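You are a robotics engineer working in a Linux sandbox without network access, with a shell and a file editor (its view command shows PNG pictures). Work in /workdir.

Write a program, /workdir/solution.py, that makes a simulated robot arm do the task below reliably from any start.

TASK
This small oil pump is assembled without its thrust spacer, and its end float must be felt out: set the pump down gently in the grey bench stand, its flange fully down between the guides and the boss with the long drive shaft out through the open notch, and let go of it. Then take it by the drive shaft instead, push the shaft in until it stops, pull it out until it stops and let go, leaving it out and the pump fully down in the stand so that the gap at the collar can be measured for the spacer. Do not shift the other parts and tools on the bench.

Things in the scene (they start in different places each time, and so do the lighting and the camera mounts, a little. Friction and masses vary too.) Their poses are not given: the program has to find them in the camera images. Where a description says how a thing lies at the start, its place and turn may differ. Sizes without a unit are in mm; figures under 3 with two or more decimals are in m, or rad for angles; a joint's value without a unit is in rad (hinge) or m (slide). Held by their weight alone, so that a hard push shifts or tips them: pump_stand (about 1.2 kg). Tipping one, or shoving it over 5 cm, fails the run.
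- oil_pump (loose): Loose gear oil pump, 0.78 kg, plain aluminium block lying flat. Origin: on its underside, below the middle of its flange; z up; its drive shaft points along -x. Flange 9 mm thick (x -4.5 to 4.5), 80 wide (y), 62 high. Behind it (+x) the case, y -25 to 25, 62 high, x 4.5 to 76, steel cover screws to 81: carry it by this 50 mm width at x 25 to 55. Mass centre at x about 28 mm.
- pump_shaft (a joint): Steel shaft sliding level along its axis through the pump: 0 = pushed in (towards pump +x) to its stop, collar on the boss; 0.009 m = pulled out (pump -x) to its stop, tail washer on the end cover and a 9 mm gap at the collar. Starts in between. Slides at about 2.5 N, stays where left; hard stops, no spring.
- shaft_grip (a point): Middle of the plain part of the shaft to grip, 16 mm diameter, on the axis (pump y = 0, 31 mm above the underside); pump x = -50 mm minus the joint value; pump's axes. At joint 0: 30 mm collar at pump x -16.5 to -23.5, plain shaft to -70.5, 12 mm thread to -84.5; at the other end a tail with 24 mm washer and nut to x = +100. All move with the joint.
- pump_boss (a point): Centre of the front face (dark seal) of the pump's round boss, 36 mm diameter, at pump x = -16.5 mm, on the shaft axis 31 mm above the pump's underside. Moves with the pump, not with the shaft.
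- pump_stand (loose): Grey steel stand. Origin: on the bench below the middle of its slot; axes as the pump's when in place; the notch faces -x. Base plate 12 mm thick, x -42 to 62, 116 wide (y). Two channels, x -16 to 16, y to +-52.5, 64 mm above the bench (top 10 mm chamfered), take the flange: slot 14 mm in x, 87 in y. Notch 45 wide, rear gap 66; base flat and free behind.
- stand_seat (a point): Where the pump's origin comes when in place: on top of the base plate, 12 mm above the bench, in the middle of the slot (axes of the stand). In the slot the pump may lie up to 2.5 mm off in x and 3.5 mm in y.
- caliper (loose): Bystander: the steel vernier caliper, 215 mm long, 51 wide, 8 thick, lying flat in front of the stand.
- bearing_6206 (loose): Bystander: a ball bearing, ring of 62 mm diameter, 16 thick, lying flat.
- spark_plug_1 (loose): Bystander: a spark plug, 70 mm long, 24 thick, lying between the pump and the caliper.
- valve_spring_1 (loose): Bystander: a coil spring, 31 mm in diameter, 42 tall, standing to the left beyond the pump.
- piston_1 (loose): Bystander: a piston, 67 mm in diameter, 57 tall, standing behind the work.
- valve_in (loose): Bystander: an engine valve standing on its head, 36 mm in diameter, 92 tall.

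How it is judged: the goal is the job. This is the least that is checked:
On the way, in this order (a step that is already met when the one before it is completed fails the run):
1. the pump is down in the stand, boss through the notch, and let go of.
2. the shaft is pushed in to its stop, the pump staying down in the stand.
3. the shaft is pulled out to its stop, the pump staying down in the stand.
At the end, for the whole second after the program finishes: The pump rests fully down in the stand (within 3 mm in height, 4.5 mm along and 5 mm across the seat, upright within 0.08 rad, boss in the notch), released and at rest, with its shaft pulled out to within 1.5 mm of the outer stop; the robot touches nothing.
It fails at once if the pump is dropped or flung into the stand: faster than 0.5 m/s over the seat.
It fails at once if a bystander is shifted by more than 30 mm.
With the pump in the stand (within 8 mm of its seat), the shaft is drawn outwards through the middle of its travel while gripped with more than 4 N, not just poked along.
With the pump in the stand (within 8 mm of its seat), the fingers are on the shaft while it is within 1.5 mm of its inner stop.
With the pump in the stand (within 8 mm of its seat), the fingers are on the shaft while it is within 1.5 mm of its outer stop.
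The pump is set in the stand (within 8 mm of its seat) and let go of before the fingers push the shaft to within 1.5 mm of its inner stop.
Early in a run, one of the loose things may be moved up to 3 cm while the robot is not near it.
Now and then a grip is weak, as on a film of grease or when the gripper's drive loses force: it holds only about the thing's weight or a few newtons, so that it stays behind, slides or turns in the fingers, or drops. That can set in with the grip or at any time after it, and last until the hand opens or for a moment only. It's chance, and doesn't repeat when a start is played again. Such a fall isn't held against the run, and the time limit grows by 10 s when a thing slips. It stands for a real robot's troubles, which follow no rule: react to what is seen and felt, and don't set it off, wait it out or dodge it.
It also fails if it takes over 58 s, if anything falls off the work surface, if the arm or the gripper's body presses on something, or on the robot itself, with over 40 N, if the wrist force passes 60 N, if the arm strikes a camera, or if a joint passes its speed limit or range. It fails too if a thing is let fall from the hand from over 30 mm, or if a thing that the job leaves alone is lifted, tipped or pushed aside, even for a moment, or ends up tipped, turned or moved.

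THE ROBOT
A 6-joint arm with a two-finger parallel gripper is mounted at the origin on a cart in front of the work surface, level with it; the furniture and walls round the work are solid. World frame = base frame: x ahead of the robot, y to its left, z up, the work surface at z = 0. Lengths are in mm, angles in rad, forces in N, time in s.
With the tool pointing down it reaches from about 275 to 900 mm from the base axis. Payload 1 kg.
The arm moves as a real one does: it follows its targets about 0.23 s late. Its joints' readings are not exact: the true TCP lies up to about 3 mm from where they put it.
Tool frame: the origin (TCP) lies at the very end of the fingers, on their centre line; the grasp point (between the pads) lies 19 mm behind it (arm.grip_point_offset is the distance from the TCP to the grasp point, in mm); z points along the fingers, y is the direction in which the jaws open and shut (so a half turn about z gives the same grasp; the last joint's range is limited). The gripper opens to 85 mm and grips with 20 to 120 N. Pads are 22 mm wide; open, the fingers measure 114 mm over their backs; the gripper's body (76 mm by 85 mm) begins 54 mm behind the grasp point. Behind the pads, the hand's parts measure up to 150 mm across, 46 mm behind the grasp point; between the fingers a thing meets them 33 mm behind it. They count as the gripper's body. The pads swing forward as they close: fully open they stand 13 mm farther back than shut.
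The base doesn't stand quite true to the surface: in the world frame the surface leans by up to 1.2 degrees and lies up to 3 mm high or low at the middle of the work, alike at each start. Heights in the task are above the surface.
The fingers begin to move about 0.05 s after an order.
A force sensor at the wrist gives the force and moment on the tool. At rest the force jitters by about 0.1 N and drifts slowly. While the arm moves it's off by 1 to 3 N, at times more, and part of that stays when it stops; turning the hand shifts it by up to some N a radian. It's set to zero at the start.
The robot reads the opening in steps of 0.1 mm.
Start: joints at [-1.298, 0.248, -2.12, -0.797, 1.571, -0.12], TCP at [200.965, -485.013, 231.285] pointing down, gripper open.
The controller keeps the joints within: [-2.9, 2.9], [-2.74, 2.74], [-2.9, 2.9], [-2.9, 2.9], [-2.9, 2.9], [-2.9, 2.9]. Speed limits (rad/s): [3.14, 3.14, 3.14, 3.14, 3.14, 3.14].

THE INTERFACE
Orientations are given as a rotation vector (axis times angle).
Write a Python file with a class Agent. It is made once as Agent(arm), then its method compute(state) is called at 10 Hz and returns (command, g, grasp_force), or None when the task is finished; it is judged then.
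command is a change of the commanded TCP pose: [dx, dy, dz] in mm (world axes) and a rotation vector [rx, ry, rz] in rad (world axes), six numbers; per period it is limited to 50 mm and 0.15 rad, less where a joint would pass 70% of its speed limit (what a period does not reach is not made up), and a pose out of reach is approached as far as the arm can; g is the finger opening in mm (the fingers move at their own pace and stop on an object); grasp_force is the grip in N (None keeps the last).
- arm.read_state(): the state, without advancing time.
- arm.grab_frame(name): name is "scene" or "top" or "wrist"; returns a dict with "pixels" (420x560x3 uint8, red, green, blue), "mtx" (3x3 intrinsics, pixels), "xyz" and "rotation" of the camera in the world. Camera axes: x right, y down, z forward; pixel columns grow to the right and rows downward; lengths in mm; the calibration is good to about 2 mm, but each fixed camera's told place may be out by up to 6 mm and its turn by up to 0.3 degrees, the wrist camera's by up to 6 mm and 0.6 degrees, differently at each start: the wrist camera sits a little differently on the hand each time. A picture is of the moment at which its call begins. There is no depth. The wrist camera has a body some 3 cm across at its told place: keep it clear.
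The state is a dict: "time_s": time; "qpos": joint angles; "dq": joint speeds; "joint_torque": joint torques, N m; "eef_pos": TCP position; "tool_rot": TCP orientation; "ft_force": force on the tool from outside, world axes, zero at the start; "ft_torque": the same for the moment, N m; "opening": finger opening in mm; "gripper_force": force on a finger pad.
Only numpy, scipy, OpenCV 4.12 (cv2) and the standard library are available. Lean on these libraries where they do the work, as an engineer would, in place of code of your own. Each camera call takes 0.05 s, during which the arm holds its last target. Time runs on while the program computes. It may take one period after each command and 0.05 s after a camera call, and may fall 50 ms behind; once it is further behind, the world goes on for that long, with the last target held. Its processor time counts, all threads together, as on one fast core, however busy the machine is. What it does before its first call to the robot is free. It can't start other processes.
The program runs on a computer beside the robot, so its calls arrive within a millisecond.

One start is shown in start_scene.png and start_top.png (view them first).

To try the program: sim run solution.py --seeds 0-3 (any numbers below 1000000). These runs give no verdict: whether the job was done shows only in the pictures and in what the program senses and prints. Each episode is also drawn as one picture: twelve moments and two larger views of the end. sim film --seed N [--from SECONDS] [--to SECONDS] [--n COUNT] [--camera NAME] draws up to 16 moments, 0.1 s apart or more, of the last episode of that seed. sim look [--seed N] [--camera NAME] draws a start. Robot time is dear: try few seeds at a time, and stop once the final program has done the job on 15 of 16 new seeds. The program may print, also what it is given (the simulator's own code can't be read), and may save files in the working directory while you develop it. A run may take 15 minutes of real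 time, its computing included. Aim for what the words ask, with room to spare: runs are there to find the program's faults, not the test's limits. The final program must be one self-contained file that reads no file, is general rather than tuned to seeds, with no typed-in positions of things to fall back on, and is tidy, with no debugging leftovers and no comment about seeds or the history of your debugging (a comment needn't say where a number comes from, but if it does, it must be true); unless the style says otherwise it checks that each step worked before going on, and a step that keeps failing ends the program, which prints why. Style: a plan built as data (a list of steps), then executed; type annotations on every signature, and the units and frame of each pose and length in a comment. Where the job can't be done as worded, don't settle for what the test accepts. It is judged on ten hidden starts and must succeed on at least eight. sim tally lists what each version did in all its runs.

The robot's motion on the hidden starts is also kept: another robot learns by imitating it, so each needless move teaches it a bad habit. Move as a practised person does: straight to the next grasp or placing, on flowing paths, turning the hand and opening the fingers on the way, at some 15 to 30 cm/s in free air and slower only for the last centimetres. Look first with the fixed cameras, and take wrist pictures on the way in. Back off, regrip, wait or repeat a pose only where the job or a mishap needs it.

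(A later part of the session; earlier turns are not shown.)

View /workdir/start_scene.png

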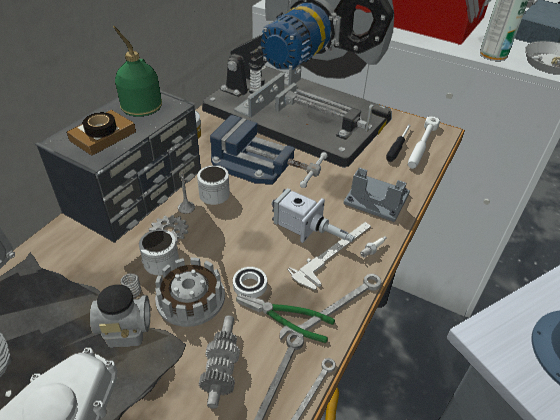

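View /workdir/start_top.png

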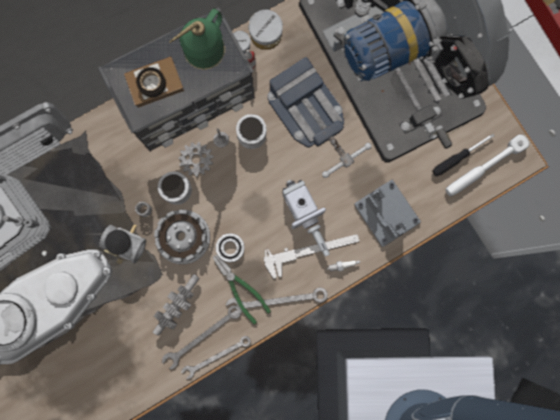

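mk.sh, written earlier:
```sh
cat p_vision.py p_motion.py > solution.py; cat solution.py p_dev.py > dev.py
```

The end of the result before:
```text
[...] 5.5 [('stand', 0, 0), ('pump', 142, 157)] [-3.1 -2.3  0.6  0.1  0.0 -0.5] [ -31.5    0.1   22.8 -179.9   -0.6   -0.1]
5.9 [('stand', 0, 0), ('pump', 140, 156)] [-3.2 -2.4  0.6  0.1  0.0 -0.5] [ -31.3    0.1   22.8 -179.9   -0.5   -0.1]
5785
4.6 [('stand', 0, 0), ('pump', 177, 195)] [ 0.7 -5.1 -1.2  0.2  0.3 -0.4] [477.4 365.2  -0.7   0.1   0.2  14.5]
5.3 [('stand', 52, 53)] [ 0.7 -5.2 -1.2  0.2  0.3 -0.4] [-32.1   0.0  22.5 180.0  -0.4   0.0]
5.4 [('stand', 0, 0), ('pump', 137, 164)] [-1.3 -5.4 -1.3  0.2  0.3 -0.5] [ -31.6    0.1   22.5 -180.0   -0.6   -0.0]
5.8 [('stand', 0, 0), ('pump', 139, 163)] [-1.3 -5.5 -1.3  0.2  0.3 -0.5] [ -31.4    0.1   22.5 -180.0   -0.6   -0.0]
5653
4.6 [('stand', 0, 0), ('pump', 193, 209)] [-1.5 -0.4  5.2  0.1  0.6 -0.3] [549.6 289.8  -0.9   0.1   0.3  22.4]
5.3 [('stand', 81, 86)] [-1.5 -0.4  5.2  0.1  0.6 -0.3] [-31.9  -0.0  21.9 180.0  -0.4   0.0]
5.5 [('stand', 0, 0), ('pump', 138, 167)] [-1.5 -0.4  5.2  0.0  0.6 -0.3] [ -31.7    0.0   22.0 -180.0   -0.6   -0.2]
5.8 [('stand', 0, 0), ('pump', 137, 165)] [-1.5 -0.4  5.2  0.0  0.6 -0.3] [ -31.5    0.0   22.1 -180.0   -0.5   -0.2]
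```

```bash
cd /workdir && sh mk.sh && wc -l solution.py && cat p_motion.py
```

```bash
cd /workdir && cat p_vision.py
```

```bash
cd /workdir && sim tally; cat summ.py; cat p_dev.py
```

```text
1033 solution.py


# ------------------------------------------------------------------------------------ motion

Motion = Generator[None, None, Any]     # yields once per control period

START = np.array([200.965, -485.013, 231.285, -1.178])  # the arm's start: TCP in world mm, heading in rad
PERIOD = 0.1            # s
SPEED = 290.0           # mm/s, across free air
TURN_ARM = 230.0        # mm per rad, to weigh a turn of the hand against a move
CLIMB = 200.0           # mm/s, up or down in free air
BRAKE = 550.0           # mm/s^2
SPEED_UP, SLOW_DOWN = 450.0, 800.0      # mm/s^2, at most
BUMP_FORCE = 20.0       # N, more than the pump's weight and the sensor's errors explain
TOUCH_FORCE = 6.0       # N, a change that means contact on a straight way down
WRIST_RANGE = 2.65      # rad, range of the last joint that is planned for, either way
WRIST_OFFSET = 0.11     # rad, last joint = bearing of the TCP - this - heading of the tool


class Mishap(Exception):
    """A step did not work; the message says why."""


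class Blocked(Mishap):
    """The way down was not clear, or not seen to be."""


def approach_speed(distance: float, limit: float, dt: float) -> float:
    """Highest speed (mm/s) from which the hand can still stop within `distance` mm."""
    lead = BRAKE * dt / 2
    return min(limit, distance / dt, np.sqrt(2 * BRAKE * distance + lead ** 2) - lead)


def stride(move: Array) -> float:
    """Size in mm of a level move given as x, y, z, heading; its turn counts if that takes longer."""
    return max(np.hypot(move[0], move[1]), abs(move[3]) * TURN_ARM)


class Hand:
    """The commanded place of the downward-pointing tool, and what the robot senses."""

    def __init__(self, state: dict) -> None:
        self.target = START.copy()      # world x, y, z (mm) and heading of the tool's x axis (rad, unwrapped)
        self.sent = START.copy()        # the same, as far as it has been sent to the arm
        self.velocity = np.zeros(4)     # of the target, mm/s and rad/s
        self.descending = False         # on the last, straight part of an arc
        self.opening = 85.0             # mm, commanded
        self.grip = 20.0                # N, commanded
        self.time = state["time_s"]     # s
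        self.forces: deque[Array] = deque(maxlen=9)
        self.sense(state)

    def sense(self, state: dict) -> None:
        self.dt = float(np.clip(state["time_s"] - self.time, PERIOD, 1.5 * PERIOD))
        self.time = state["time_s"]
        self.tool = pose(state["eef_pos"], state["tool_rot"])       # world
        heading = self.sent[3] + wrap(yaw_of(self.tool) - self.sent[3])
        self.place = np.r_[state["eef_pos"], heading]               # measured, in the terms of `target`
        self.force = np.array(state["ft_force"])                    # N, world
        self.moment = np.array(state["ft_torque"]) * 1000           # N mm, world, about the sensor
        self.width = state["opening"]                               # mm
        self.pad_force = state["gripper_force"]                     # N
        self.forces.append(self.force)

    def usual_force(self) -> Array:
        """Median force of the last second, N, world."""
        return np.median(self.forces, axis=0)

    def command(self) -> tuple[Array, float, float]:
        """The step towards the target, cut down to what the arm does in one period."""
        step = self.target - self.sent
        swing = wrap(np.arctan2(self.target[1], self.target[0]) - np.arctan2(self.sent[1], self.sent[0]))
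        step /= max(1.0, np.linalg.norm(step[:3]) / 48, abs(step[3]) / 0.148, abs(step[3] - swing) / 0.2)
        self.sent = self.sent + step
        return np.r_[step[:3], 0.0, 0.0, step[3]], self.opening, self.grip

    def steer(self, goal: Array, climb: float = CLIMB) -> None:
        """Advance the target one period towards `goal`; level moves and turns end together."""
        gap = goal - self.target
        wanted = gap * approach_speed(stride(gap), SPEED, self.dt) / max(stride(gap), 1e-9)
        wanted[2] = np.sign(gap[2]) * approach_speed(abs(gap[2]), climb, self.dt)
        change = wanted - self.velocity
        most = self.dt * (SPEED_UP if change[2] * self.velocity[2] >= 0 else SLOW_DOWN)
        rise = np.clip(change[2], -most, most)
        most = self.dt * (SPEED_UP if stride(wanted) > stride(self.velocity) else SLOW_DOWN)
        change /= max(1.0, stride(change) / most)
        change[2] = rise
        self.velocity = self.velocity + change
        self.target = self.target + self.velocity * self.dt

    def stop(self) -> Motion:
        """Brake, and let the arm catch up."""
        goal = self.target + self.velocity * 0.15
        goal[2] = max(goal[2], self.target[2])
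        for _ in range(4):
            self.steer(goal)
            yield
        self.velocity = np.zeros(4)

    def rise(self, height: float) -> Motion:
        """Go straight up until the TCP is at `height`, world mm."""
        goal = self.target.copy()
        goal[2] = max(goal[2], height)
        deadline = self.time + 4
        while self.place[2] < goal[2] - 5 and self.time < deadline:
            self.steer(goal)
            yield

    def arc(self, goal: Callable[[], Array], ready: Callable[[], bool],
            leave: float, cruise: float, gate: float, descent: float) -> Motion:
        """Rise, cross over and come straight down on `goal()`, which may change on the way.

        Heights are the TCP's, world mm: it moves sideways once above `leave`, crosses no higher than
        `cruise`, and passes below `gate`, at `descent` mm/s, only when lined up and `ready()`.
        """
        clear = False
        self.descending = False
        deadline = self.time + 10
        while True:
            end = goal()
            left = stride(end - self.target)
            if self.descending and left > 6:
                clear, self.descending, leave = False, False, gate
            clear = clear or self.target[2] >= leave - 0.5 or left < 3
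            if not self.descending and left < 3 and stride(end - self.place) < 10:
                self.descending = ready()
                deadline = self.time + 6 if self.descending else min(deadline, self.time + 1)
            aim = end.copy() if clear else self.target.copy()
            if not self.descending:
                aim[2] = max(end[2], min(cruise, gate + np.sqrt(60 * left)))
            low = aim[2] < self.target[2] < gate + 10
            self.steer(aim, descent if low else CLIMB)
            yield
            if self.descending and abs(self.target[2] - end[2]) < 0.3:
                self.velocity = np.zeros(4)
                return
            if self.time > deadline:
                raise Blocked("the place to come down on is not seen as it should be")
            change = self.force - self.usual_force()
            if np.linalg.norm(change) > BUMP_FORCE or (low and self.place[2] < gate and change[2] > TOUCH_FORCE):
                self.target, self.velocity = self.place + (0, 0, 8, 0), np.zeros(4)
                yield
                raise Blocked("something is in the way")

    def feel_down(self, speed: float, force: float, floor: float) -> Motion:
        """Sink at `speed` mm/s until pushed up by `force` N; returns False if it gets to `floor` (world mm)."""
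        hanging = self.usual_force()[2]
        while self.force[2] - hanging < force and self.place[2] > floor:
            self.target[2] -= speed * self.dt
            yield
        self.target[2] = self.place[2]
        return self.place[2] > floor


# ----------------------------------------------------------------------------------- the job

CASE_GRIP = np.array([31.0, 0.0, 21.0])                 # mm, pump frame: TCP when carrying
SHAFT_GRIP = np.array([-50.0, 0.0, AXIS_HEIGHT - 12])   # mm, pump frame, shaft pushed in: TCP on the shaft
CASE_WIDTH, SHAFT_WIDTH = 50.0, 16.0                    # mm
FINGER_ROOM = 16.0                                      # mm, opening beyond the width of what is taken
PUMP_HEIGHT = 66.0                                      # mm, to the top of the oil port
CARRY_HEIGHT = 84.0                                     # mm, pump's underside above the bench
VIEW_HEIGHT, SEARCH_HEIGHT = 155.0, 240.0               # mm, TCP above the bench when looking
SLOT_PLAY = 2.5                                         # mm, of the flange along the shaft, either way
SENSOR_LEVER = 190.0                                    # mm, from the wrist sensor to the gripped shaft
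SHAFT_FRICTION = 2.5                                    # N, nominal
STOP_RISE = 0.55                                        # N above that friction; little more slides the stand
PRESS = (2.5, 9.0)                                      # N down on the shaft, so that the stand stays put
STOP_TOLERANCE = 1.0                                    # mm, shaft from a stop as seen by the camera
MAX_FAILURES = 4                                        # of any one step


def lean(matrix: Array) -> float:
    """Angle between a pose's z axis and its parent's, rad."""
    return float(np.arccos(np.clip(matrix[2, 2], -1, 1)))


@dataclass
class Step:
    """One line of the plan: a method of the Agent, and its arguments (mm and N)."""
    name: str
    action: Callable[..., Motion]
    arguments: dict = field(default_factory=dict)


class Agent:
    def __init__(self, arm: Any) -> None:
        self.arm = arm
        self.world = World()
        self.hand = Hand(arm.read_state())
        self.flip = 0.0                 # rad, 0 or pi: heading of the tool less that of the pump
        self.home: Optional[Array] = None   # world pose the pump was first taken from, known to be clear
        self.free_force = np.zeros(3)   # N, world: the sensor's reading just before a grip
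        self.free_moment = np.zeros(3)  # N mm, world: likewise
        self.shaft_tried = False        # whether the fingers have worked the shaft since the pump was seated
        self.shaft_was_in = False       # whether they have had it at its inner stop
        self.watching: tuple[str, ...] = ()     # what is being followed in wrist pictures
        self.last_look = -np.inf        # s
        self.seen = {"pump": -np.inf, "stand": -np.inf}     # s, last good fit in a wrist picture
        self.surveyed = False           # whether the fixed cameras have found both things
        self.run = self.execute(PLAN)

    def compute(self, state: dict) -> Optional[tuple[Array, float, float]]:
        if self.watching and state["time_s"] - self.last_look > 0.3:
            self.look(state["time_s"])
            state = self.arm.read_state()
        self.hand.sense(state)
        try:
            next(self.run)
        except StopIteration:
            return None
        return self.hand.command()

    def execute(self, plan: Sequence[Step]) -> Motion:
        """Run the steps in turn; after a mishap, look again and take up the plan where it then applies."""
        failures: Counter[str] = Counter()
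        index = 0
        while index < len(plan):
            step = plan[index]
            print(f"{self.hand.time:5.1f} s  {step.name}")
            try:
                yield from step.action(self, **step.arguments)
                index += 1
            except Mishap as mishap:
                print(f"{self.hand.time:5.1f} s  could not {step.name}: {mishap}")
                failures[step.name] += 1
                last = failures[step.name] >= MAX_FAILURES
                try:
                    resume = yield from self.recover(isinstance(mishap, Blocked) and not last)
                    if last:
                        raise Mishap(f"could not {step.name} in {MAX_FAILURES} tries: {mishap}")
                except Mishap as reason:
                    print(f"Giving up: {reason}")
                    return
                index = [each.action for each in plan].index(resume)
        print(f"Done: the pump is seated, with a gap of {self.world.travel:.1f} mm seen at the collar")

    # Seeing

    def picture(self, camera: str) -> Picture:
        before = self.arm.read_state()
        return Picture(camera, self.arm.grab_frame(camera), before, self.arm.read_state())

    def look(self, now: float) -> Picture:
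        """Take a wrist picture and update from it the things being watched."""
        self.last_look = now
        picture = self.picture("wrist")
        for name in self.watching:
            in_hand = self.world.on_hand(name)
            self.world.loosen(name, [1, 0.05, 1, 0.001, 0.02, 0.001] if in_hand else [0.3] * 3 + [0.002] * 3)
            self.world, fit = follow(self.world, name, picture)
            if fit and (name != "pump" or fit.marks >= 10):    # its marks show only the right way up
                self.seen[name] = now
        # The open pads tie the camera to the hand, once they are over the bench.
        if self.home is None and self.hand.width > 84.5 and now in self.seen.values():
            self.world, _ = follow(self.world, "pads", picture)
        return picture

    def just_seen(self, name: str) -> bool:
        return self.hand.time - self.seen[name] < 0.8

    def pump(self) -> Array:
        """The pump's world pose."""
        return self.world.where("pump", self.hand.tool)

    def bench(self) -> float:
        """Height of the bench top, world mm."""
        return self.world.poses["stand"][2, 3]

    def off_seat(self) -> Array:
        """The pump's pose in the frame it would have in the middle of its seat."""
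        return inv(self.world.poses["stand"] @ SEAT) @ self.pump()

    def seated(self) -> bool:
        """Whether the pump is down in the slot, within its play (mm and rad, seat frame)."""
        offset = self.off_seat()
        x, y, z = offset[:3, 3]
        return bool(abs(x) < 4 and abs(y) < 5 and -5 < z < 2.5 and lean(offset) < 0.05 and abs(yaw_of(offset)) < 0.1)

    def place_at(self, pump: Array, point: Array, heading: float) -> Array:
        """Hand place with the TCP at `point` (mm, pump frame) of a pump at a world pose, turned about to `heading`."""
        return np.r_[apply(pump, point), heading + wrap(yaw_of(pump) + self.flip - heading)]

    def heading_over(self, thing: Array, flip: float) -> tuple[float, float]:
        """Heading (rad, world, unwrapped) of the tool in line with a thing's world pose, and its last joint."""
        bearing = np.arctan2(thing[1, 3], thing[0, 3]) - WRIST_OFFSET
        joint = wrap(bearing - yaw_of(thing) - flip)
        return bearing - joint, joint

    def turning_cost(self, flip: float) -> float:
        """How much turning (rad) it takes to grip the case one way round; turning with the pump counts double."""
        (take, first), (put, second) = (self.heading_over(self.world.poses[name], flip) for name in ("pump", "stand"))
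        excess = max(abs(first), abs(second), WRIST_RANGE) - WRIST_RANGE
        return abs(take - self.hand.target[3]) + 2 * abs(put - take) + 100 * excess

    # Steps

    def survey(self) -> Motion:
        """Find both things with the fixed cameras."""
        top, scene = self.picture("top"), self.picture("scene")
        for name in ("stand", "pump"):
            found = find_on_bench(self.world, name, top, scene)
            if found is None:
                raise Mishap(f"the fixed cameras do not show the {name}")
            self.world = found
        self.surveyed = True
        yield from ()

    def reach_case(self) -> Motion:
        """Go straight to the case, turning the hand and narrowing the fingers on the way."""
        hand = self.hand
        self.flip = min((0.0, np.pi), key=self.turning_cost)
        self.shaft_tried = self.shaft_was_in = False
        self.watching = ("stand", "pump")
        heading, _ = self.heading_over(self.pump(), self.flip)
        tilt = lean(self.pump())
        grip = CASE_GRIP + (0, 0, min(40 * tilt, 12))           # mm, pump frame; shallower if it leans
        gate = self.pump()[2, 3] + PUMP_HEIGHT + 8 + 40 * tilt  # world mm, TCP just above the pump
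        cruise = max(hand.target[2], gate + 25)                 # world mm
        for _ in hand.arc(lambda: self.place_at(self.pump(), grip, heading), lambda: self.just_seen("pump"),
                          leave=gate, cruise=cruise, gate=gate, descent=100 if tilt < 0.05 else 35):
            if hand.target[2] < gate + 40:
                hand.opening = CASE_WIDTH + FINGER_ROOM
            yield

    def close_on(self, width: float, force: float) -> Motion:
        """Grip something `width` mm wide with `force` N."""
        hand = self.hand
        self.watching = ()
        deadline = hand.time + 1
        while hand.place[2] - hand.target[2] > 2.5 and hand.time < deadline:
            yield
        hand.opening, hand.grip = 0.0, force
        yield
        self.free_force, self.free_moment = hand.force, hand.moment
        before = np.inf
        while before - hand.width > 1.0:
            before = hand.width
            yield
        if abs(hand.width - width) > 4:
            raise Mishap(f"the fingers closed to {hand.width:.1f} mm instead of {width:.0f}")

    def carry(self) -> Motion:
        """Lift the pump, take it across and lower its flange between the guides, to just above the seat."""
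        hand = self.hand
        aloft = self.world.held
        if self.home is None:
            self.home = self.pump()
        if not self.world.held:
            self.world.take(hand.tool, self.flip)
        self.world, _ = follow(self.world, "stand", self.picture("scene"))      # in case it has been moved
        self.watching = ("stand", "pump")
        gripped = self.world.poses["pump"]      # tool frame
        lifted_from, started = hand.place[2], hand.time     # world mm, s
        heading, _ = self.heading_over(self.world.poses["stand"], self.flip)
        low = self.bench() + CASE_GRIP[2]       # world mm, TCP when the pump would be on the bench
        gate = low + GUIDE_HEIGHT + 6           # world mm, TCP with the flange just above the guides

        def above_seat() -> Array:
            """Hand place, world, with the pump 2 mm above its seat."""
            tool = self.world.poses["stand"] @ SEAT @ inv(self.world.poses["pump"])
            return np.r_[tool[:3, 3] + (0, 0, 2), heading + wrap(yaw_of(tool) - heading)]

        near_stand = np.linalg.norm(above_seat()[:2] - hand.place[:2]) < 120
        light = 0       # periods in a row without the pump's weight
        for _ in hand.arc(above_seat, lambda: self.just_seen("stand") and self.just_seen("pump"),
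                          leave=gate if near_stand else low + 55, cruise=low + CARRY_HEIGHT, gate=gate, descent=50):
            in_hand = self.world.poses["pump"]  # tool frame
            aloft = aloft or hand.place[2] > lifted_from + 8
            light = light + 1 if aloft and self.free_force[2] - hand.force[2] < 2.5 else 0
            if light >= 2 or hand.width < CASE_WIDTH - 6:
                raise Mishap("the pump's weight has left the hand")
            if hand.descending and hand.target[2] < gate - 5:
                self.watching = ()              # pictures would make the way into the slot jerky
            elif hand.time - max(self.seen["pump"], started) > 0.9:
                raise Mishap("the pump no longer shows where it was gripped")
            elif aloft and (abs(in_hand[2, 0]) > 0.045 or np.linalg.norm((in_hand - gripped)[:3, 3]) > 5):
                raise Mishap("the pump is not straight in the fingers")
            yield

    def seat(self) -> Motion:
        """Lower the pump until the base plate takes its weight."""
        hand = self.hand
        if not (yield from hand.feel_down(8, 3.0, hand.target[2] - 6)):
            raise Mishap("the seat was not felt")
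        if self.pump()[2, 3] - self.bench() > SEAT_HEIGHT + 4:
            raise Blocked("the pump stopped short of the seat")

    def let_go(self, width: float) -> Motion:
        """Open the fingers from something `width` mm wide."""
        hand = self.hand
        self.world.release(hand.tool)
        hand.opening = width + FINGER_ROOM
        deadline = hand.time + 2
        while hand.width < width + 4:
            if hand.time > deadline:
                raise Mishap("the fingers do not open")
            yield

    def reach_shaft(self) -> Motion:
        """Step over the flange to the shaft, checking on the way that the pump is seated."""
        hand = self.hand
        self.watching = ("stand", "pump")
        heading, _ = self.heading_over(self.world.poses["stand"], self.flip)
        top = self.bench() + SEAT_HEIGHT + PUMP_HEIGHT      # world mm, top of the seated pump
        for _ in hand.arc(lambda: self.place_at(self.pump(), SHAFT_GRIP - (self.world.travel, 0, 0), heading),
                          lambda: self.just_seen("pump") and self.seated(),
                          leave=top - 6, cruise=max(top + 14, hand.target[2]), gate=top - 15, descent=100):
            if hand.place[2] > top:
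                hand.opening = SHAFT_WIDTH + FINGER_ROOM
            yield

    def slide_to_stop(self, stop: float) -> Motion:
        """Slide the shaft until its stop at a travel of `stop` mm is felt, yielding up, down and sideways.

        The pump goes along until its flange meets the guides, so that play is part of the stroke.
        """
        hand = self.hand
        way = 1.0 if stop == 0 else -1.0                    # along the stand's x axis
        if way > 0 and self.shaft_was_in:
            return
        self.shaft_tried = True
        axis = way * self.world.poses["stand"][:3, 0]       # world
        play = float(np.clip(SLOT_PLAY - way * self.off_seat()[0, 3], 0, 2 * SLOT_PLAY))    # mm
        stroke = abs(stop - self.world.travel) + play       # mm
        start = hand.place[:3] @ axis                       # mm, world, along the axis
        sliding: list[float] = []                           # N, resistance on the way
        firm = 0                                            # periods in a row against the stop
        while firm < 2:
            load = hand.force - self.free_force
            by_moment = np.cross(hand.tool[:3, 2], hand.moment - self.free_moment) @ axis / SENSOR_LEVER
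            resistance = (2 * by_moment - load @ axis) / 3  # the moment is the steadier reading
            start = min(start, hand.place[:3] @ axis)
            moved = hand.place[:3] @ axis - start
            if 0.7 < moved < stroke - 1:
                sliding.append(resistance)
            friction = np.clip(np.median(sliding or [0.0]), SHAFT_FRICTION, 1.3 * SHAFT_FRICTION)
            at_stop = moved > stroke - 1 and resistance > friction + STOP_RISE
            at_stop |= moved > stroke - play - 1 and resistance > 2.5 * SHAFT_FRICTION
            firm = firm + 1 if at_stop else 0
            if hand.pad_force < 8:
                self.shaft_was_in = False
                raise Mishap("the grip has gone weak")
            if moved > stroke + 5.5:
                raise Mishap("no stop was felt, so the fingers may be slipping")
            if not at_stop and (resistance > 12 or hand.target[:3] @ axis - start > stroke + 15):
                raise Mishap("the shaft is stuck short of its stop")
            speed = 14.0 if hand.target[:3] @ axis - start < stroke else 5.0
            across = load - (load @ axis) * axis
            across[2] -= np.clip(across[2], *PRESS)
            hand.target[:3] += axis * speed * hand.dt + np.clip(0.03 * across, -0.3, 0.3)
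            yield
        hand.target[:3] -= axis * ((hand.target - hand.place)[:3] @ axis)
        self.world.poses["pump"] = pose(axis * play) @ self.pump()
        self.world.travel = stop
        self.shaft_was_in = True

    def rise_and_look(self, height: float) -> Motion:
        """Go straight up to `height` mm above the bench, opening the hand fully; returns a wrist picture."""
        hand = self.hand
        self.watching = ()
        for _ in hand.rise(self.bench() + height):
            if hand.place[2] > self.bench() + GUIDE_HEIGHT:
                hand.opening = 85.0
            yield
        self.watching = ("stand",)
        self.world.loosen("stand", [3, 3, 0, 0, 0, 0.05])
        return self.look(hand.time)

    def withdraw(self) -> Motion:
        """Lift the hand clear, and see that the pump is still seated with its shaft right out."""
        picture = yield from self.rise_and_look(VIEW_HEIGHT)
        found = find_in_stand(self.world, picture)
        self.world = found or self.world
        if found is None or not self.seated():
            raise Mishap("the pump is not seen to be down in the stand")
        if self.world.travel < END_FLOAT - STOP_TOLERANCE:
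            raise Mishap(f"the gap is only {self.world.travel:.1f} mm")

    # Recovery

    def put_back(self) -> Motion:
        """Set a badly held pump down where it was first taken from."""
        hand = self.hand
        heading, _ = self.heading_over(self.home, self.flip)
        place = self.place_at(self.home, CASE_GRIP, heading)    # world
        low = place[2]                          # world mm, TCP when a well held pump would be on the bench
        high = low + CARRY_HEIGHT               # world mm
        place[2] = min(hand.place[2], low + 30)
        across = hand.arc(lambda: place, lambda: True, leave=high, cruise=high + 10, gate=high, descent=80)
        for motion in (across, hand.feel_down(15, 8.0, low - 2)):
            with contextlib.suppress(Blocked):
                for _ in motion:
                    if hand.width < CASE_WIDTH - 6:
                        return
                    yield

    def recover(self, keep_hold: bool) -> Motion:
        """Get clear, empty the hand unless `keep_hold`, and look again; returns the action to go on from."""
        hand = self.hand
        self.watching = ()
        yield from hand.stop()
        if not self.surveyed:
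            return Agent.survey
        if self.world.held and hand.width > CASE_WIDTH - 6:
            if keep_hold:
                yield from hand.rise(self.bench() + CASE_GRIP[2] + CARRY_HEIGHT)
                return Agent.carry
            if not self.seated():
                yield from self.put_back()
        if hand.opening == 0:
            yield from self.let_go(SHAFT_WIDTH if self.shaft_tried else CASE_WIDTH)
        for height in (VIEW_HEIGHT, SEARCH_HEIGHT):
            wrist = yield from self.rise_and_look(height)
            found = (find_in_stand(self.world, wrist) or find_fallen(self.world, wrist)
                     or find_fallen(self.world, self.picture("scene")))
            if found:
                break
        else:
            raise Mishap("the pump cannot be found the right way up")
        self.world = found
        if not self.seated():
            return Agent.reach_case
        if self.shaft_was_in and self.world.travel >= END_FLOAT - STOP_TOLERANCE:
            return Agent.withdraw
        self.shaft_was_in |= self.shaft_tried and self.world.travel < STOP_TOLERANCE
        return Agent.reach_shaft


PLAN = [
    Step("find the pump and the stand", Agent.survey),
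    Step("reach for the case", Agent.reach_case),
    Step("grip the case", Agent.close_on, {"width": CASE_WIDTH, "force": 70.0}),
    Step("carry the pump into the stand", Agent.carry),
    Step("set the pump down", Agent.seat),
    Step("let go of the case", Agent.let_go, {"width": CASE_WIDTH}),
    Step("reach for the shaft", Agent.reach_shaft),
    Step("grip the shaft", Agent.close_on, {"width": SHAFT_WIDTH, "force": 25.0}),
    Step("push the shaft in", Agent.slide_to_stop, {"stop": 0.0}),
    Step("pull the shaft out", Agent.slide_to_stop, {"stop": END_FLOAT}),
    Step("let go of the shaft", Agent.let_go, {"width": SHAFT_WIDTH}),
    Step("withdraw and check the gap", Agent.withdraw),
]
```

```text
"""Set the oil pump in its bench stand, then feel out the end float of its shaft.

Units are mm, rad, N and s. A "pose" is a 4x4 matrix; its comment names the frame it is given in.
World = robot base. Pump and stand frames are those of the task; the tool frame is at the TCP.

The parts are found by their grey outlines against the wooden bench: first in the fixed cameras,
then, on the way in, by the wrist camera, whose mount is calibrated in the same Kalman filter.
The seat and the shaft's two stops are found by feel.
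"""
from __future__ import annotations

import contextlib
import copy
import itertools
from collections import Counter, deque
from dataclasses import dataclass, field
from typing import Any, Callable, Generator, Optional, Sequence

import cv2
import numpy as np
from scipy.spatial.transform import Rotation

cv2.setNumThreads(1)

Array = np.ndarray


# ---------------------------------------------------------------------------------- geometry

def pose(xyz: Sequence[float] = (0, 0, 0), rotvec: Sequence[float] = (0, 0, 0)) -> Array:
    """Pose from a position (mm) and a rotation vector (rad), both in the parent frame."""
    matrix = np.eye(4)
    matrix[:3, :3] = cv2.Rodrigues(np.array(rotvec, float))[0]
    matrix[:3, 3] = xyz
    return matrix


def rotvec_of(matrix: Array) -> Array:
    return Rotation.from_matrix(matrix[:3, :3]).as_rotvec()


def yaw_of(matrix: Array) -> float:
    """Heading of a pose's x axis about its parent's z axis, rad."""
    return float(np.arctan2(matrix[1, 0], matrix[0, 0]))


def wrap(angle: float) -> float:
    return (angle + np.pi) % (2 * np.pi) - np.pi


def apply(matrix: Array, points: Array) -> Array:
    return points @ matrix[:3, :3].T + matrix[:3, 3]


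def project(mtx: Array, points: Array) -> Array:
    """Pixels of points given in mm in the camera frame."""
    return points[..., :2] / np.maximum(points[..., 2:], 10.0) * mtx[[0, 1], [0, 1]] + mtx[:2, 2]


inv = np.linalg.inv


# ------------------------------------------------------------- shapes (mm, each in its own frame)

@dataclass
class Piece:
    """A convex solid, or a flat dark mark on a top face."""
    corners: Array          # mm, frame of the thing, with the shaft pushed in
    slides: bool = False    # moves with the pump's shaft
    mark: bool = False

    def at(self, travel: float) -> Array:
        """The corners with the shaft `travel` mm out."""
        return self.corners - (travel * self.slides, 0, 0)


def block(x: Sequence[float], y: Sequence[float], z: Sequence[float], rounding: float = 0.0) -> Array:
    """Corners of a box with rounded edges."""
    signs = np.array(list(itertools.product((-1, 1), repeat=3)))
    bounds = np.sort([x, y, z])
    cores = bounds.mean(1) + signs * (np.ptp(bounds, axis=1) / 2 - rounding)
    if not rounding:
        return cores
    fan = np.array(list(itertools.product((0.0, 1.0), repeat=3))[1:])
    fan *= rounding / np.linalg.norm(fan, axis=1, keepdims=True)
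    return (cores[:, None] + signs[:, None] * fan).reshape(-1, 3)


RING = np.array([(np.cos(a), np.sin(a)) for a in np.linspace(0, 2 * np.pi, 24, endpoint=False)])
AXIS_HEIGHT = 31.0      # mm, shaft axis above the pump's underside
SEAT_HEIGHT = 12.0      # mm, top of the stand's base plate above the bench
GUIDE_HEIGHT = 64.0     # mm, top of the stand's guides above the bench
END_FLOAT = 9.0         # mm, travel of the shaft between its stops
SEAT = pose((0, 0, SEAT_HEIGHT))    # the pump in the stand frame when in place


def rod(x: Sequence[float], diameter: float, y: float = 0.0, z: float = AXIS_HEIGHT) -> Array:
    """Corners of a cylinder along x."""
    return np.vstack([np.c_[np.full(len(RING), end), RING * diameter / 2 + (y, z)] for end in x])


def disc(x: float, y: float, z: float, diameter: float) -> Array:
    """Corners of a level circle."""
    return np.c_[RING * diameter / 2 + (x, y), np.full(len(RING), z)]


def guide(x: Sequence[float], y: Sequence[float], top_x: Sequence[float], top_y: Sequence[float]) -> Array:
    """Corners of one wall of the stand, chamfered at the top to `top_x`, `top_y`."""
    return np.vstack([block(x, y, (SEAT_HEIGHT, GUIDE_HEIGHT - 10)),
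                      block(top_x, top_y, (GUIDE_HEIGHT - 10, GUIDE_HEIGHT))])


SHAPES = {
    "pump": [
        Piece(block((-4.5, 4.5), (-40, 40), (0, 62), 3.5)),                     # flange
        Piece(block((4.5, 66), (-25, 25), (0, 62), 4.0)),                       # case
        Piece(block((66, 76), (-25, 25), (0, 62), 2.0)),                        # end cover
        Piece(rod((-16.5, -4.5), 36)),                                          # boss
        *[Piece(rod((76, 81), 8, y, z)) for y in (-18, 18) for z in (8, 31, 54)],   # cover screws
        Piece(rod((-23.5, -16.5), 30), slides=True),                            # collar
        Piece(rod((-70.5, 0), 16), slides=True),                                # plain shaft
        Piece(rod((-84.5, -70.5), 12), slides=True),                            # thread
        Piece(rod((70, 100), 12), slides=True),                                 # tail
        Piece(rod((85, 87), 24), slides=True),                                  # washer
        Piece(rod((87, 95), 21), slides=True),                                  # nut
        Piece(disc(35.6, 0, 65.8, 16.7), mark=True),                                # oil port
        Piece(block((-69.9, -55.8), (-2.1, 2.1), (39, 39)), slides=True, mark=True),    # keyway
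    ],
    "stand": [
        Piece(block((-42, 62), (-58, 58), (0, SEAT_HEIGHT), 2.3)),              # base plate
        *[Piece(guide(x, side * np.array(y), top_x, side * np.array(top_y)))
          for side in (-1, 1)
          for x, y, top_x, top_y in (((-16, -7), (22.5, 52.5), (-16, -14), (22.5, 52.5)),
                                     ((7, 16), (33, 52.5), (14, 16), (33, 52.5)),
                                     ((-7, 7), (43.5, 52.5), (-7, 7), (50.5, 52.5)))],
        *[Piece(disc(x, y, 17.7, 4.7), mark=True) for x in (-32, 52) for y in (-47, 47)],   # screw sockets
    ],
    # Finger pads in the tool frame, with the hand fully open.
    "pads": [Piece(block((-11.2, 11.2), (side * 42.7, side * 48.7), (-52, -14.5))) for side in (-1, 1)],
}


# ------------------------------------------------------------------------------------ vision

WORK_AREA = pose((500, 200, 0))         # world, middle of the part of the bench that is searched
WORK_SPAN = 350.0                       # mm, half its width
# Standard deviations of a first guess at a pose: x, y, z in mm, then turns about them in rad, in its own frame.
FLAT = (8, 8, 3, 0.005, 0.005, 0.1)
LEANING = (8, 8, 12, 0.15, 0.15, 0.1)
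IN_SLOT = (2, 3, 0.8, 0.01, 0.01, 0.03)


class Picture:
    """One camera frame, with a map of where the bare wood of the bench shows."""

    def __init__(self, camera: str, frame: dict, before: dict, after: dict) -> None:
        """`before` and `after` are the robot's states on either side of the camera call."""
        self.camera = camera
        self.mtx = np.array(frame["mtx"], float)
        self.told = pose(frame["xyz"], frame["rotation"])   # camera pose in the world, as reported
        self.tool = pose(before["eef_pos"], before["tool_rot"])     # world, at that moment
        self.speed = np.zeros(6)                            # of the camera in its own frame, mm/s and rad/s
        if camera == "wrist":
            moved = inv(self.told) @ pose(after["eef_pos"], after["tool_rot"]) @ inv(self.tool) @ self.told
            self.speed = np.r_[moved[:3, 3], rotvec_of(moved)] / max(after["time_s"] - before["time_s"], 0.05)
        self.rgb = frame["pixels"].astype(np.float32)
        red, _, blue = cv2.split(cv2.GaussianBlur(self.rgb, (0, 0), 0.7))
        warmth = (red - blue) / (red + blue + 10)           # nearly the same in light and in shadow
        warm = warmth[::4, ::4]
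        warm = warm[(warm > 0.07) & (warm < 0.25)]
        level = float(np.median(warm)) if warm.size > 200 else 0.14
        self.wood = np.clip((warmth - level + 0.11) / 0.09, 0, 1)   # 0 = metal, 1 = wood


def sample(image: Array, pixels: Array) -> Array:
    return cv2.remap(image, pixels.astype(np.float32), None, cv2.INTER_LINEAR, borderMode=cv2.BORDER_REPLICATE)


def paint(canvas: Array, pixels: Array, value: float) -> None:
    """Fill the convex hull of some pixel positions."""
    hull = cv2.convexHull(np.round(np.clip(pixels, -4000, 4000) * 8).astype(np.int32))
    cv2.fillConvexPoly(canvas, hull, value, shift=3)


@dataclass
class Edges:
    """Points on the expected outline of one thing in one picture."""
    points: Array       # mm, frame of the thing, with the shaft pushed in
    slides: Array       # whether each point moves with the shaft
    marks: Array        # whether each point is on the rim of a dark mark
    pixels: Array       # where each point is expected in the picture
    normals: Array      # outward unit normals in the picture

    def pick(self, keep: Array) -> Edges:
        return Edges(*(column[keep] for column in vars(self).values()))


@dataclass
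class Fit:
    """How well a thing's model fits a picture."""
    count: int          # edge points that lie on the model's outline
    due: int            # edge points that ought to
    marks: int = 0      # those of the first that are on its marks

    @property
    def share(self) -> float:
        return self.count / max(self.due, 1)


def trace(piece: Piece, pixels: Array, spacing: float) -> Optional[Edges]:
    """Points every `spacing` pixels round the outline of one piece."""
    hull = cv2.convexHull(pixels.astype(np.float32), returnPoints=False).ravel()
    loop = np.append(hull, hull[0])
    sides = np.diff(pixels[loop], axis=0)
    lengths = np.hypot(*sides.T) + 1e-9
    ends = np.cumsum(lengths)
    if not 12 < ends[-1] < 4000:
        return None
    along = np.arange(spacing / 2, ends[-1], spacing)
    side = np.searchsorted(ends, along)
    back = ((ends[side] - along) / lengths[side])[:, None]
    first, last = loop[side], loop[side + 1]
    return Edges(piece.corners[first] * back + piece.corners[last] * (1 - back),
                 np.full(len(side), piece.slides), np.full(len(side), piece.mark),
                 pixels[first] * back + pixels[last] * (1 - back),
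                 sides[side, ::-1] * (1, -1) / lengths[side, None])


def find_edges(picture: Picture, edges: Edges, reach: int) -> tuple[Array, Array, Array]:
    """Search `reach` pixels along each normal for metal meeting wood, or for the rim of a mark.

    Returns the offsets (pixels), where an edge was found, and where one ought to have shown.
    """
    steps = np.arange(-reach - 2, reach + 3)
    lines = edges.pixels[:, None] + edges.normals[:, None] * steps[:, None]
    wood, rgb = sample(picture.wood, lines), sample(picture.rgb, lines)
    light = np.log(rgb.mean(2) + 10)
    signal = np.where(edges.marks[:, None], light * 2.5, wood)
    rise = np.minimum(signal[:, 4:] - signal[:, :-4], 1.5) + 0.3 * (signal[:, 3:-1] - signal[:, 1:-3])
    best = np.argmax(rise * (1 - 0.4 * (steps[2:-2] / reach) ** 2), axis=1)
    rows = np.arange(len(best))
    # The edge is where the colour is half way between those on its two sides.
    window = rgb[rows[:, None], best[:, None] + np.arange(5)]
    change = window[:, 4] - window[:, 0]
    share = np.einsum("nkc,nc->nk", window - window[:, :1], change) / ((change ** 2).sum(1)[:, None] + 1)
    offsets = steps[best + 2] + 1.5 - np.clip(share[:, 1:4], 0, 1).sum(1)
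    found = rise[rows, best] > 0.7
    return offsets, found, ~edges.marks & (wood[:, reach + 4:].max(1) > 0.6)


def match_outline(picture: Picture, camera: Array, name: str, guess: Array,
                  span: float, turns: Array, cell: float) -> list[tuple[float, Array]]:
    """Slide a thing's silhouette over the bench within `span` mm of `guess`, in steps of `cell` mm.

    `camera` and `guess` are world poses. Returns the best (score, world pose) for each of `turns`.
    """
    height = AXIS_HEIGHT if name == "pump" else SEAT_HEIGHT     # mm, plane the picture is mapped onto
    half = int(125 / cell)                                      # cells, half the template's width
    margin = int(span / cell)
    size = 2 * (half + margin) + 1
    corner = -(half + margin) * cell
    to_camera = inv(camera) @ guess @ pose((corner, corner, height))
    homography = picture.mtx @ (to_camera[:3, [0, 1, 3]] * (cell, cell, 1))
    wood = cv2.warpPerspective(picture.wood, homography, (size, size), flags=cv2.INTER_LINEAR | cv2.WARP_INVERSE_MAP)
    eye = apply(inv(guess), camera[:3, 3])                      # mm, frame of the guess
    band = cv2.getStructuringElement(cv2.MORPH_ELLIPSE, (2 * int(9 / cell) + 1,) * 2)
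    matches = []
    for turn in turns:
        spin = pose(rotvec=(0, 0, turn))
        inside = np.zeros((2 * half + 1,) * 2, np.float32)
        for piece in SHAPES[name]:
            rays = apply(spin, piece.at(END_FLOAT / 2)) - eye
            paint(inside, (eye[:2] + rays[:, :2] * (height - eye[2]) / rays[:, 2:]) / cell + half, 1.0)
        outside = cv2.dilate(inside, band) - inside
        inside -= 0.7 * cv2.erode(inside, band)
        scores = cv2.matchTemplate(wood, outside / outside.sum() - inside / inside.sum(), cv2.TM_CCORR)
        _, score, _, spot = cv2.minMaxLoc(scores)
        matches.append((score, guess @ pose((*(np.array(spot) - margin) * cell, 0)) @ spin))
    return matches


class World:
    """Kalman filter over the cameras' mounting errors, the pump, the stand and the shaft's travel.

    Each pose has six error terms in its own frame: three in mm, then three in rad.
    """

    SLOTS = {name: slice(6 * i, 6 * i + 6) for i, name in enumerate(("wrist", "top", "scene", "pump", "stand"))}
    TRAVEL, DELAY = 30, 31  # indices of the last two terms
    EDGE_NOISE = 2.0        # pixels; generous, as neighbouring edge points err together

    def __init__(self) -> None:
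        # Cameras: true pose in the frame of the reported one. Things: in the world, or in the tool if held.
        self.poses = {name: np.eye(4) for name in self.SLOTS}
        self.held = False
        self.travel = END_FLOAT / 2     # mm, shaft out from its inner stop
        self.delay = 0.0                # s, by which motion blur makes a wrist picture seem late
        wrist, fixed = [3.5] * 3 + [0.006] * 3, [3.5] * 3 + [0.003] * 3
        self.cov = np.diag(np.square(wrist + fixed + fixed + [1.0] * 12 + [3.0, 0.01]))

    def forget(self, index: slice, sigmas: Sequence[float]) -> None:
        """Start some terms afresh, with the given standard deviations."""
        self.cov[index, :] = self.cov[:, index] = 0
        self.cov[index, index] = np.diag(np.square(sigmas))

    def loosen(self, name: str, sigmas: Sequence[float]) -> None:
        """Allow for a thing having moved by about `sigmas`."""
        self.cov[self.SLOTS[name], self.SLOTS[name]] += np.diag(np.square(sigmas))

    def supposing(self, name: str, where: Array, sigmas: Sequence[float] = FLAT,
                  travel: Optional[float] = None) -> World:
        """A copy with a thing at about the world pose `where`, and the shaft about `travel` mm out."""
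        new = copy.deepcopy(self)
        new.poses[name] = where
        new.forget(self.SLOTS[name], sigmas)
        if travel is not None:
            new.travel = travel
            new.forget(slice(self.TRAVEL, self.TRAVEL + 1), [3.0])
        return new

    def take(self, tool: Array, flip: float) -> None:
        """The fingers have closed on the case, with the tool at this world pose, `flip` rad round from the pump."""
        taken = inv(tool) @ self.poses["pump"]
        square = pose(rotvec=(np.pi, 0, 0)) @ pose(rotvec=(0, 0, flip))     # tool frame
        pitch = -np.arcsin((inv(square) @ taken)[2, 0])
        # The jaws centre and square the case, but leave its pitch and its place along them as they were.
        self.poses["pump"] = pose((taken[0, 3], 0, taken[2, 3])) @ square @ pose(rotvec=(0, pitch, 0))
        self.held = True
        first = self.SLOTS["pump"].start
        for term, sigma in ((1, 0.4), (3, 0.005), (5, 0.008)):
            self.forget(slice(first + term, first + term + 1), [sigma])

    def release(self, tool: Array) -> None:
        """The fingers open, with the tool at this world pose; the pump and the stand may have shifted."""
        self.poses["pump"], self.held = self.where("pump", tool), False
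        self.loosen("pump", [1.5, 1.5, 1, 0.02, 0.02, 0.02])
        self.loosen("stand", [1, 1, 0, 0, 0, 0.01])

    def on_hand(self, name: str) -> bool:
        return name == "pads" or (name == "pump" and self.held)

    def camera(self, picture: Picture) -> Array:
        """Best estimate of the camera's world pose."""
        return picture.told @ self.poses[picture.camera] @ pose(*(-self.delay * picture.speed).reshape(2, 3))

    def view(self, picture: Picture, name: str) -> Array:
        """A thing's pose in the frame of the camera."""
        camera = picture.told @ self.poses[picture.camera] if self.on_hand(name) else self.camera(picture)
        return inv(camera) @ self.where(name, picture.tool)

    def where(self, name: str, tool: Array) -> Array:
        """World pose of a thing, given the tool's."""
        if name == "pads":
            return tool
        return tool @ self.poses[name] if self.on_hand(name) else self.poses[name]

    def outline(self, picture: Picture, name: str) -> Optional[Edges]:
        """The part of a thing's outline that should show against the bench, and its marks."""
        close_up = picture.camera == "wrist"
        covered = np.zeros(picture.wood.shape, np.uint8)
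        parts = []
        for other in {name, "pump", "stand"} if close_up else {name}:
            to_camera = self.view(picture, other)
            for piece in SHAPES[other]:
                pixels = project(picture.mtx, apply(to_camera, piece.at(self.travel)))
                paint(covered, pixels, 1)
                if other == name and (close_up or not piece.mark):
                    parts.append(trace(piece, pixels, 5.0 if close_up and not piece.mark else 2.5))
        if not any(parts):
            return None
        edges = Edges(*map(np.concatenate, zip(*(vars(part).values() for part in parts if part))))
        edges = edges.pick(((edges.pixels > 6) & (edges.pixels < np.array(covered.shape[::-1]) - 7)).all(1))
        beyond = np.round(edges.pixels + 2.5 * edges.normals).astype(int)
        edges = edges.pick(edges.marks | (covered[beyond[:, 1], beyond[:, 0]] == 0))
        return edges if len(edges.points) >= 10 else None

    def misfit(self, picture: Picture, name: str, edges: Edges) -> tuple[Array, Array]:
        """How far the model's points lie outside `edges.pixels`, and the Jacobian of that."""
        to_camera = self.view(picture, name)
        points = edges.points - np.outer(edges.slides, (self.travel, 0, 0))
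        seen = apply(to_camera, points)
        slope = edges.normals * picture.mtx[0, 0] / seen[:, 2:]
        slope = np.c_[slope, -(slope * seen[:, :2]).sum(1) / seen[:, 2]]
        jacobian = np.zeros((len(points), len(self.cov)))
        jacobian[:, self.SLOTS[picture.camera]] = -np.c_[slope, np.cross(seen, slope)]
        if not self.on_hand(name):
            jacobian[:, self.DELAY] = -jacobian[:, self.SLOTS[picture.camera]] @ picture.speed
        if name != "pads":
            slope = slope @ to_camera[:3, :3]
            jacobian[:, self.SLOTS[name]] = np.c_[slope, np.cross(points, slope)]
            jacobian[:, self.TRAVEL] = -slope[:, 0] * edges.slides
        return ((project(picture.mtx, seen) - edges.pixels) * edges.normals).sum(1), jacobian

    def fitted(self, picture: Picture, name: str, reaches: Sequence[int]) -> tuple[World, Fit]:
        """A copy updated from one thing in one picture, in passes that search `reaches` pixels for edges."""
        new = copy.deepcopy(self)
        prior = inv(self.cov)
        shift = np.zeros(len(prior))
        for reach in reaches:
            edges = new.outline(picture, name)
            if edges is None:
                return self, Fit(0, 0)
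            offsets, found, due = find_edges(picture, edges, reach)
            edges.pixels = edges.pixels + edges.normals * offsets[:, None]
            edges = edges.pick(found)
            for scale in (reach / 2, reach / 4):
                error, jacobian = new.misfit(picture, name, edges)
                weighted = jacobian.T / (1 + (error / scale) ** 2) ** 2 / self.EDGE_NOISE ** 2
                new.cov = inv(prior + weighted @ jacobian)
                shift -= new.cov @ (weighted @ error + prior @ shift)
                for key, slot in self.SLOTS.items():
                    new.poses[key] = self.poses[key] @ pose(*shift[slot].reshape(2, 3))
                new.travel, new.delay = self.travel + shift[self.TRAVEL], self.delay + shift[self.DELAY]
        close = np.abs(new.misfit(picture, name, edges)[0]) < 1.5
        return new, Fit(int(close.sum()), int((due | found).sum()), int((close & edges.marks).sum()))

    def shading_match(self, picture: Picture, name: str) -> float:
        """Correlation of the picture with the thing drawn with bright tops and dark sides."""
        to_camera = self.view(picture, name)
        drawing = np.zeros(picture.wood.shape, np.uint8)
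        solids = [piece.at(self.travel) for piece in SHAPES[name] if not piece.mark]
        for corners in sorted(solids, key=lambda c: (c[:, 2].max() > SEAT_HEIGHT, -apply(to_camera, c)[:, 2].mean())):
            pixels = project(picture.mtx, apply(to_camera, corners))
            paint(drawing, pixels, 1)
            paint(drawing, pixels[corners[:, 2] > corners[:, 2].max() - 2], 2)
        inside = cv2.erode(drawing, np.ones((3, 3))) > 0
        if inside.sum() < 50 or np.ptp(drawing[inside]) == 0:
            return 0.0
        return float(np.corrcoef(drawing[inside], picture.rgb[inside].mean(1))[0, 1])


def find_on_bench(world: World, name: str, top: Picture, scene: Picture) -> Optional[World]:
    """Search the whole working area with the two fixed cameras for a thing lying flat."""
    turns = np.radians(np.arange(0, 360, 8))
    matches = match_outline(top, world.camera(top), name, WORK_AREA, WORK_SPAN, turns, 4.0)
    best, best_merit = None, 2.1
    for _, where in sorted(matches, key=lambda match: -match[0])[:6]:
        trial, above = world.supposing(name, where).fitted(top, name, (5, 3))
        trial, aside = trial.fitted(scene, name, (8, 4, 3))
        merit = above.share + 2 * aside.share + trial.shading_match(scene, name) / 2
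        if merit > best_merit:
            best, best_merit = trial, merit
    return best


def follow(world: World, name: str, picture: Picture) -> tuple[World, Optional[Fit]]:
    """Update one thing from a picture, searching close by if it has been moved on the bench.

    Returns the world unchanged, and no fit, if the thing does not show.
    """
    on_hand = world.on_hand(name)
    new, fit = world.fitted(picture, name, (20, 10, 5, 3) if on_hand else (12, 6, 3))
    if not on_hand and fit.due >= 20 and fit.share < 0.8:
        turns = np.radians(np.arange(-24, 25, 6))
        matches = match_outline(picture, world.camera(picture), name, world.poses[name], 45, turns, 2.5)
        guesses = (world.poses[name], max(matches, key=lambda match: match[0])[1])      # world
        trials = [world.supposing(name, guess).fitted(picture, name, (12, 6, 3)) for guess in guesses]
        moved, refit = max(trials, key=lambda trial: trial[1].count)
        if refit.count >= 50 and refit.share > max(0.8, fit.share + 0.1):
            return moved, refit
    needed = 0.6 if on_hand and name == "pump" else 0.7     # the fingers spoil part of a held pump's outline
    return (new, fit) if fit.count >= 30 and fit.share >= needed else (world, None)


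def find_in_stand(world: World, wrist: Picture) -> Optional[World]:
    """Look for the pump in its seat, with its shaft anywhere between the stops."""
    seat = world.poses["stand"] @ SEAT
    trials = [world.supposing("pump", seat @ pose((x, 0, 0)), IN_SLOT, travel)
              .fitted(wrist, "pump", (12, 6, 3)) for x in (-2, 2) for travel in (1.0, END_FLOAT - 1)]
    found, fit = max(trials, key=lambda trial: trial[1].count)
    return found if fit.count >= 50 and fit.share >= 0.8 else None


def find_fallen(world: World, picture: Picture) -> Optional[World]:
    """Look for the pump on the bench round the hand: lying flat or, in a wrist picture, leaning on something."""
    below = pose((*picture.tool[:2, 3], world.poses["stand"][2, 3]))    # world
    camera = world.camera(picture)                                      # world
    close_up = picture.camera == "wrist"
    matches = match_outline(picture, camera, "pump", below, 220, np.radians(np.arange(0, 360, 8)), 3.0)
    places = [where for _, where in sorted(matches, key=lambda match: -match[0])[:4]]
    for heights, sigmas in [((0,), FLAT), ((8, 25, 45), LEANING)] if close_up else [((0,), FLAT)]:
        trials = []
        for where, height in itertools.product(places, heights):        # mm higher on the same line of sight
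            sight = camera[:3, 3] - apply(where, np.array([0, 0, AXIS_HEIGHT]))
            trial = world.supposing("pump", pose(sight * height / sight[2]) @ where, sigmas, END_FLOAT / 2)
            trials.append(trial.fitted(picture, "pump", (20, 12, 8, 5, 3) if close_up else (8, 5, 3)))
        found, fit = max(trials, key=lambda trial: trial[1].count * trial[1].share)
        if fit.count >= 60 and fit.share >= 0.8 and (fit.marks >= 10 or not close_up):
            return found
    return None
```

```text
version 1, grab.py: 4 runs, on seeds 0-3; peak wrist force 1 N, highest fall 0 mm, largest shift of a thing to be left alone 0 mm
version 2, survey.py: 1 runs, on seeds 1; peak wrist force 1 N, highest fall 0 mm, largest shift of a thing to be left alone 0 mm
version 3, dev.py: 2 runs, on seeds 1,5; peak wrist force 14 N, highest fall 0 mm, largest shift of a thing to be left alone 0 mm
version 4, dev.py: 2 runs, on seeds 5,11; peak wrist force 15 N, highest fall 1 mm, largest shift of a thing to be left alone 0 mm
version 5, dev.py: 3 runs, on seeds 4,13,17; peak wrist force 64 N, highest fall 0 mm, largest shift of a thing to be left alone 0 mm
version 6, inj.py: 4 runs, on seeds 2-3,6,17; peak wrist force 10 N, highest fall 47 mm, largest shift of a thing to be left alone 0 mm
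version 7, inj.py: 2 runs, on seeds 7,9; peak wrist force 12 N, highest fall 6 mm, largest shift of a thing to be left alone 97 mm
version 8, inj.py: 2 runs, on seeds 8,10; peak wrist force 12 N, highest fall 31 mm, largest shift of a thing to be left alone 8 mm
version 9, inj.py: 1 runs, on seeds 12; peak wrist force 11 N, highest fall 0 mm, largest shift of a thing to be left alone 0 mm
version 10, dev.py: 4 runs, on seeds 13,300-302; peak wrist force 27 N, highest fall 0 mm, largest shift of a thing to be left alone 0 mm
The program as it stands hasn't run.
from show import *
for fn in sorted(glob.glob('data/run_*'))[-int(sys.argv[1]):]:
    L=load(fn);P=np.array([r['s']['eef_pos'] for r in L]);t=np.array([r['s']['time_s'] for r in L]);v=np.linalg.norm(P[3:]-P[:-3],axis=1)/(t[3:]-t[:-3])
    sh=[r for r in L if 13<r['s']['opening']<17]
    print(fn,'vmax %.0f'%v.max(),'q6 %.2f'%max(abs(r['s']['qpos'][5]) for r in L),'cpu %.0f'%(1e3*max(r['cpu'] for r in L[1:])))
    if sh:
        print('  stand moved',d(inv(sh[0]['poses']['stand'])@L[-1]['poses']['stand'])[[0,1,5]],'rel at grip',d(inv(sh[0]['poses']['stand']@SEAT)@sh[0]['poses']['pump']))
        A=sh[0]['poses']['stand'][:3,:3]
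        print('  x ',np.array([(r['s']['eef_pos']-sh[0]['s']['eef_pos'])@A[:,0] for r in sh]));print('  Fx',np.array([r['s']['ft_force']@A[:,0] for r in sh]));print('  Fz',np.array([r['s']['ft_force'][2] for r in sh]))


import pickle as _pk, os as _os, time as _tm
_follow=follow; _fits=[]; _F=[]; _fh=[]
def follow(w,n,p):
    r=_follow(w,n,p); _fits.append((n,r[1].count,r[1].due) if r[1] else (n,0,0)); return r
def _picture(self,c):
    s=self.arm.read_state();f=self.arm.grab_frame(c);f['name']=c;f['state']=s;f['after']=self.arm.read_state();_F.append(f)
    return Picture(c,f,s,f['after'])
_compute=Agent.compute
def _inject(self,s,r): return r
def _comp(self,s):
    if not _fh:
        fn='/workdir/data/run_%d_%d.pkl'%(_tm.time(),_os.getpid());print(fn);_fh.append(open(fn,'wb'))
    t=_tm.process_time();_fits.clear();_F.clear()
    r=_compute(self,s);w=self.world
    _pk.dump(dict(s=s,target=self.hand.target.copy(),op=self.hand.opening,poses=dict(w.poses),held=w.held,travel=w.travel,delay=w.delay,cov=w.cov.copy(),fits=list(_fits),F=_F,cpu=_tm.process_time()-t,pads=0),_fh[0]);_fh[0].flush()
    if r is None: print('flip',round(self.flip,1),'rel',np.round((inv(w.poses['stand']@SEAT)@self.pump())[:3,3],1))
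    return _inject(self,s,r) if r else r
Agent.compute=_comp;Agent.picture=_picture
```

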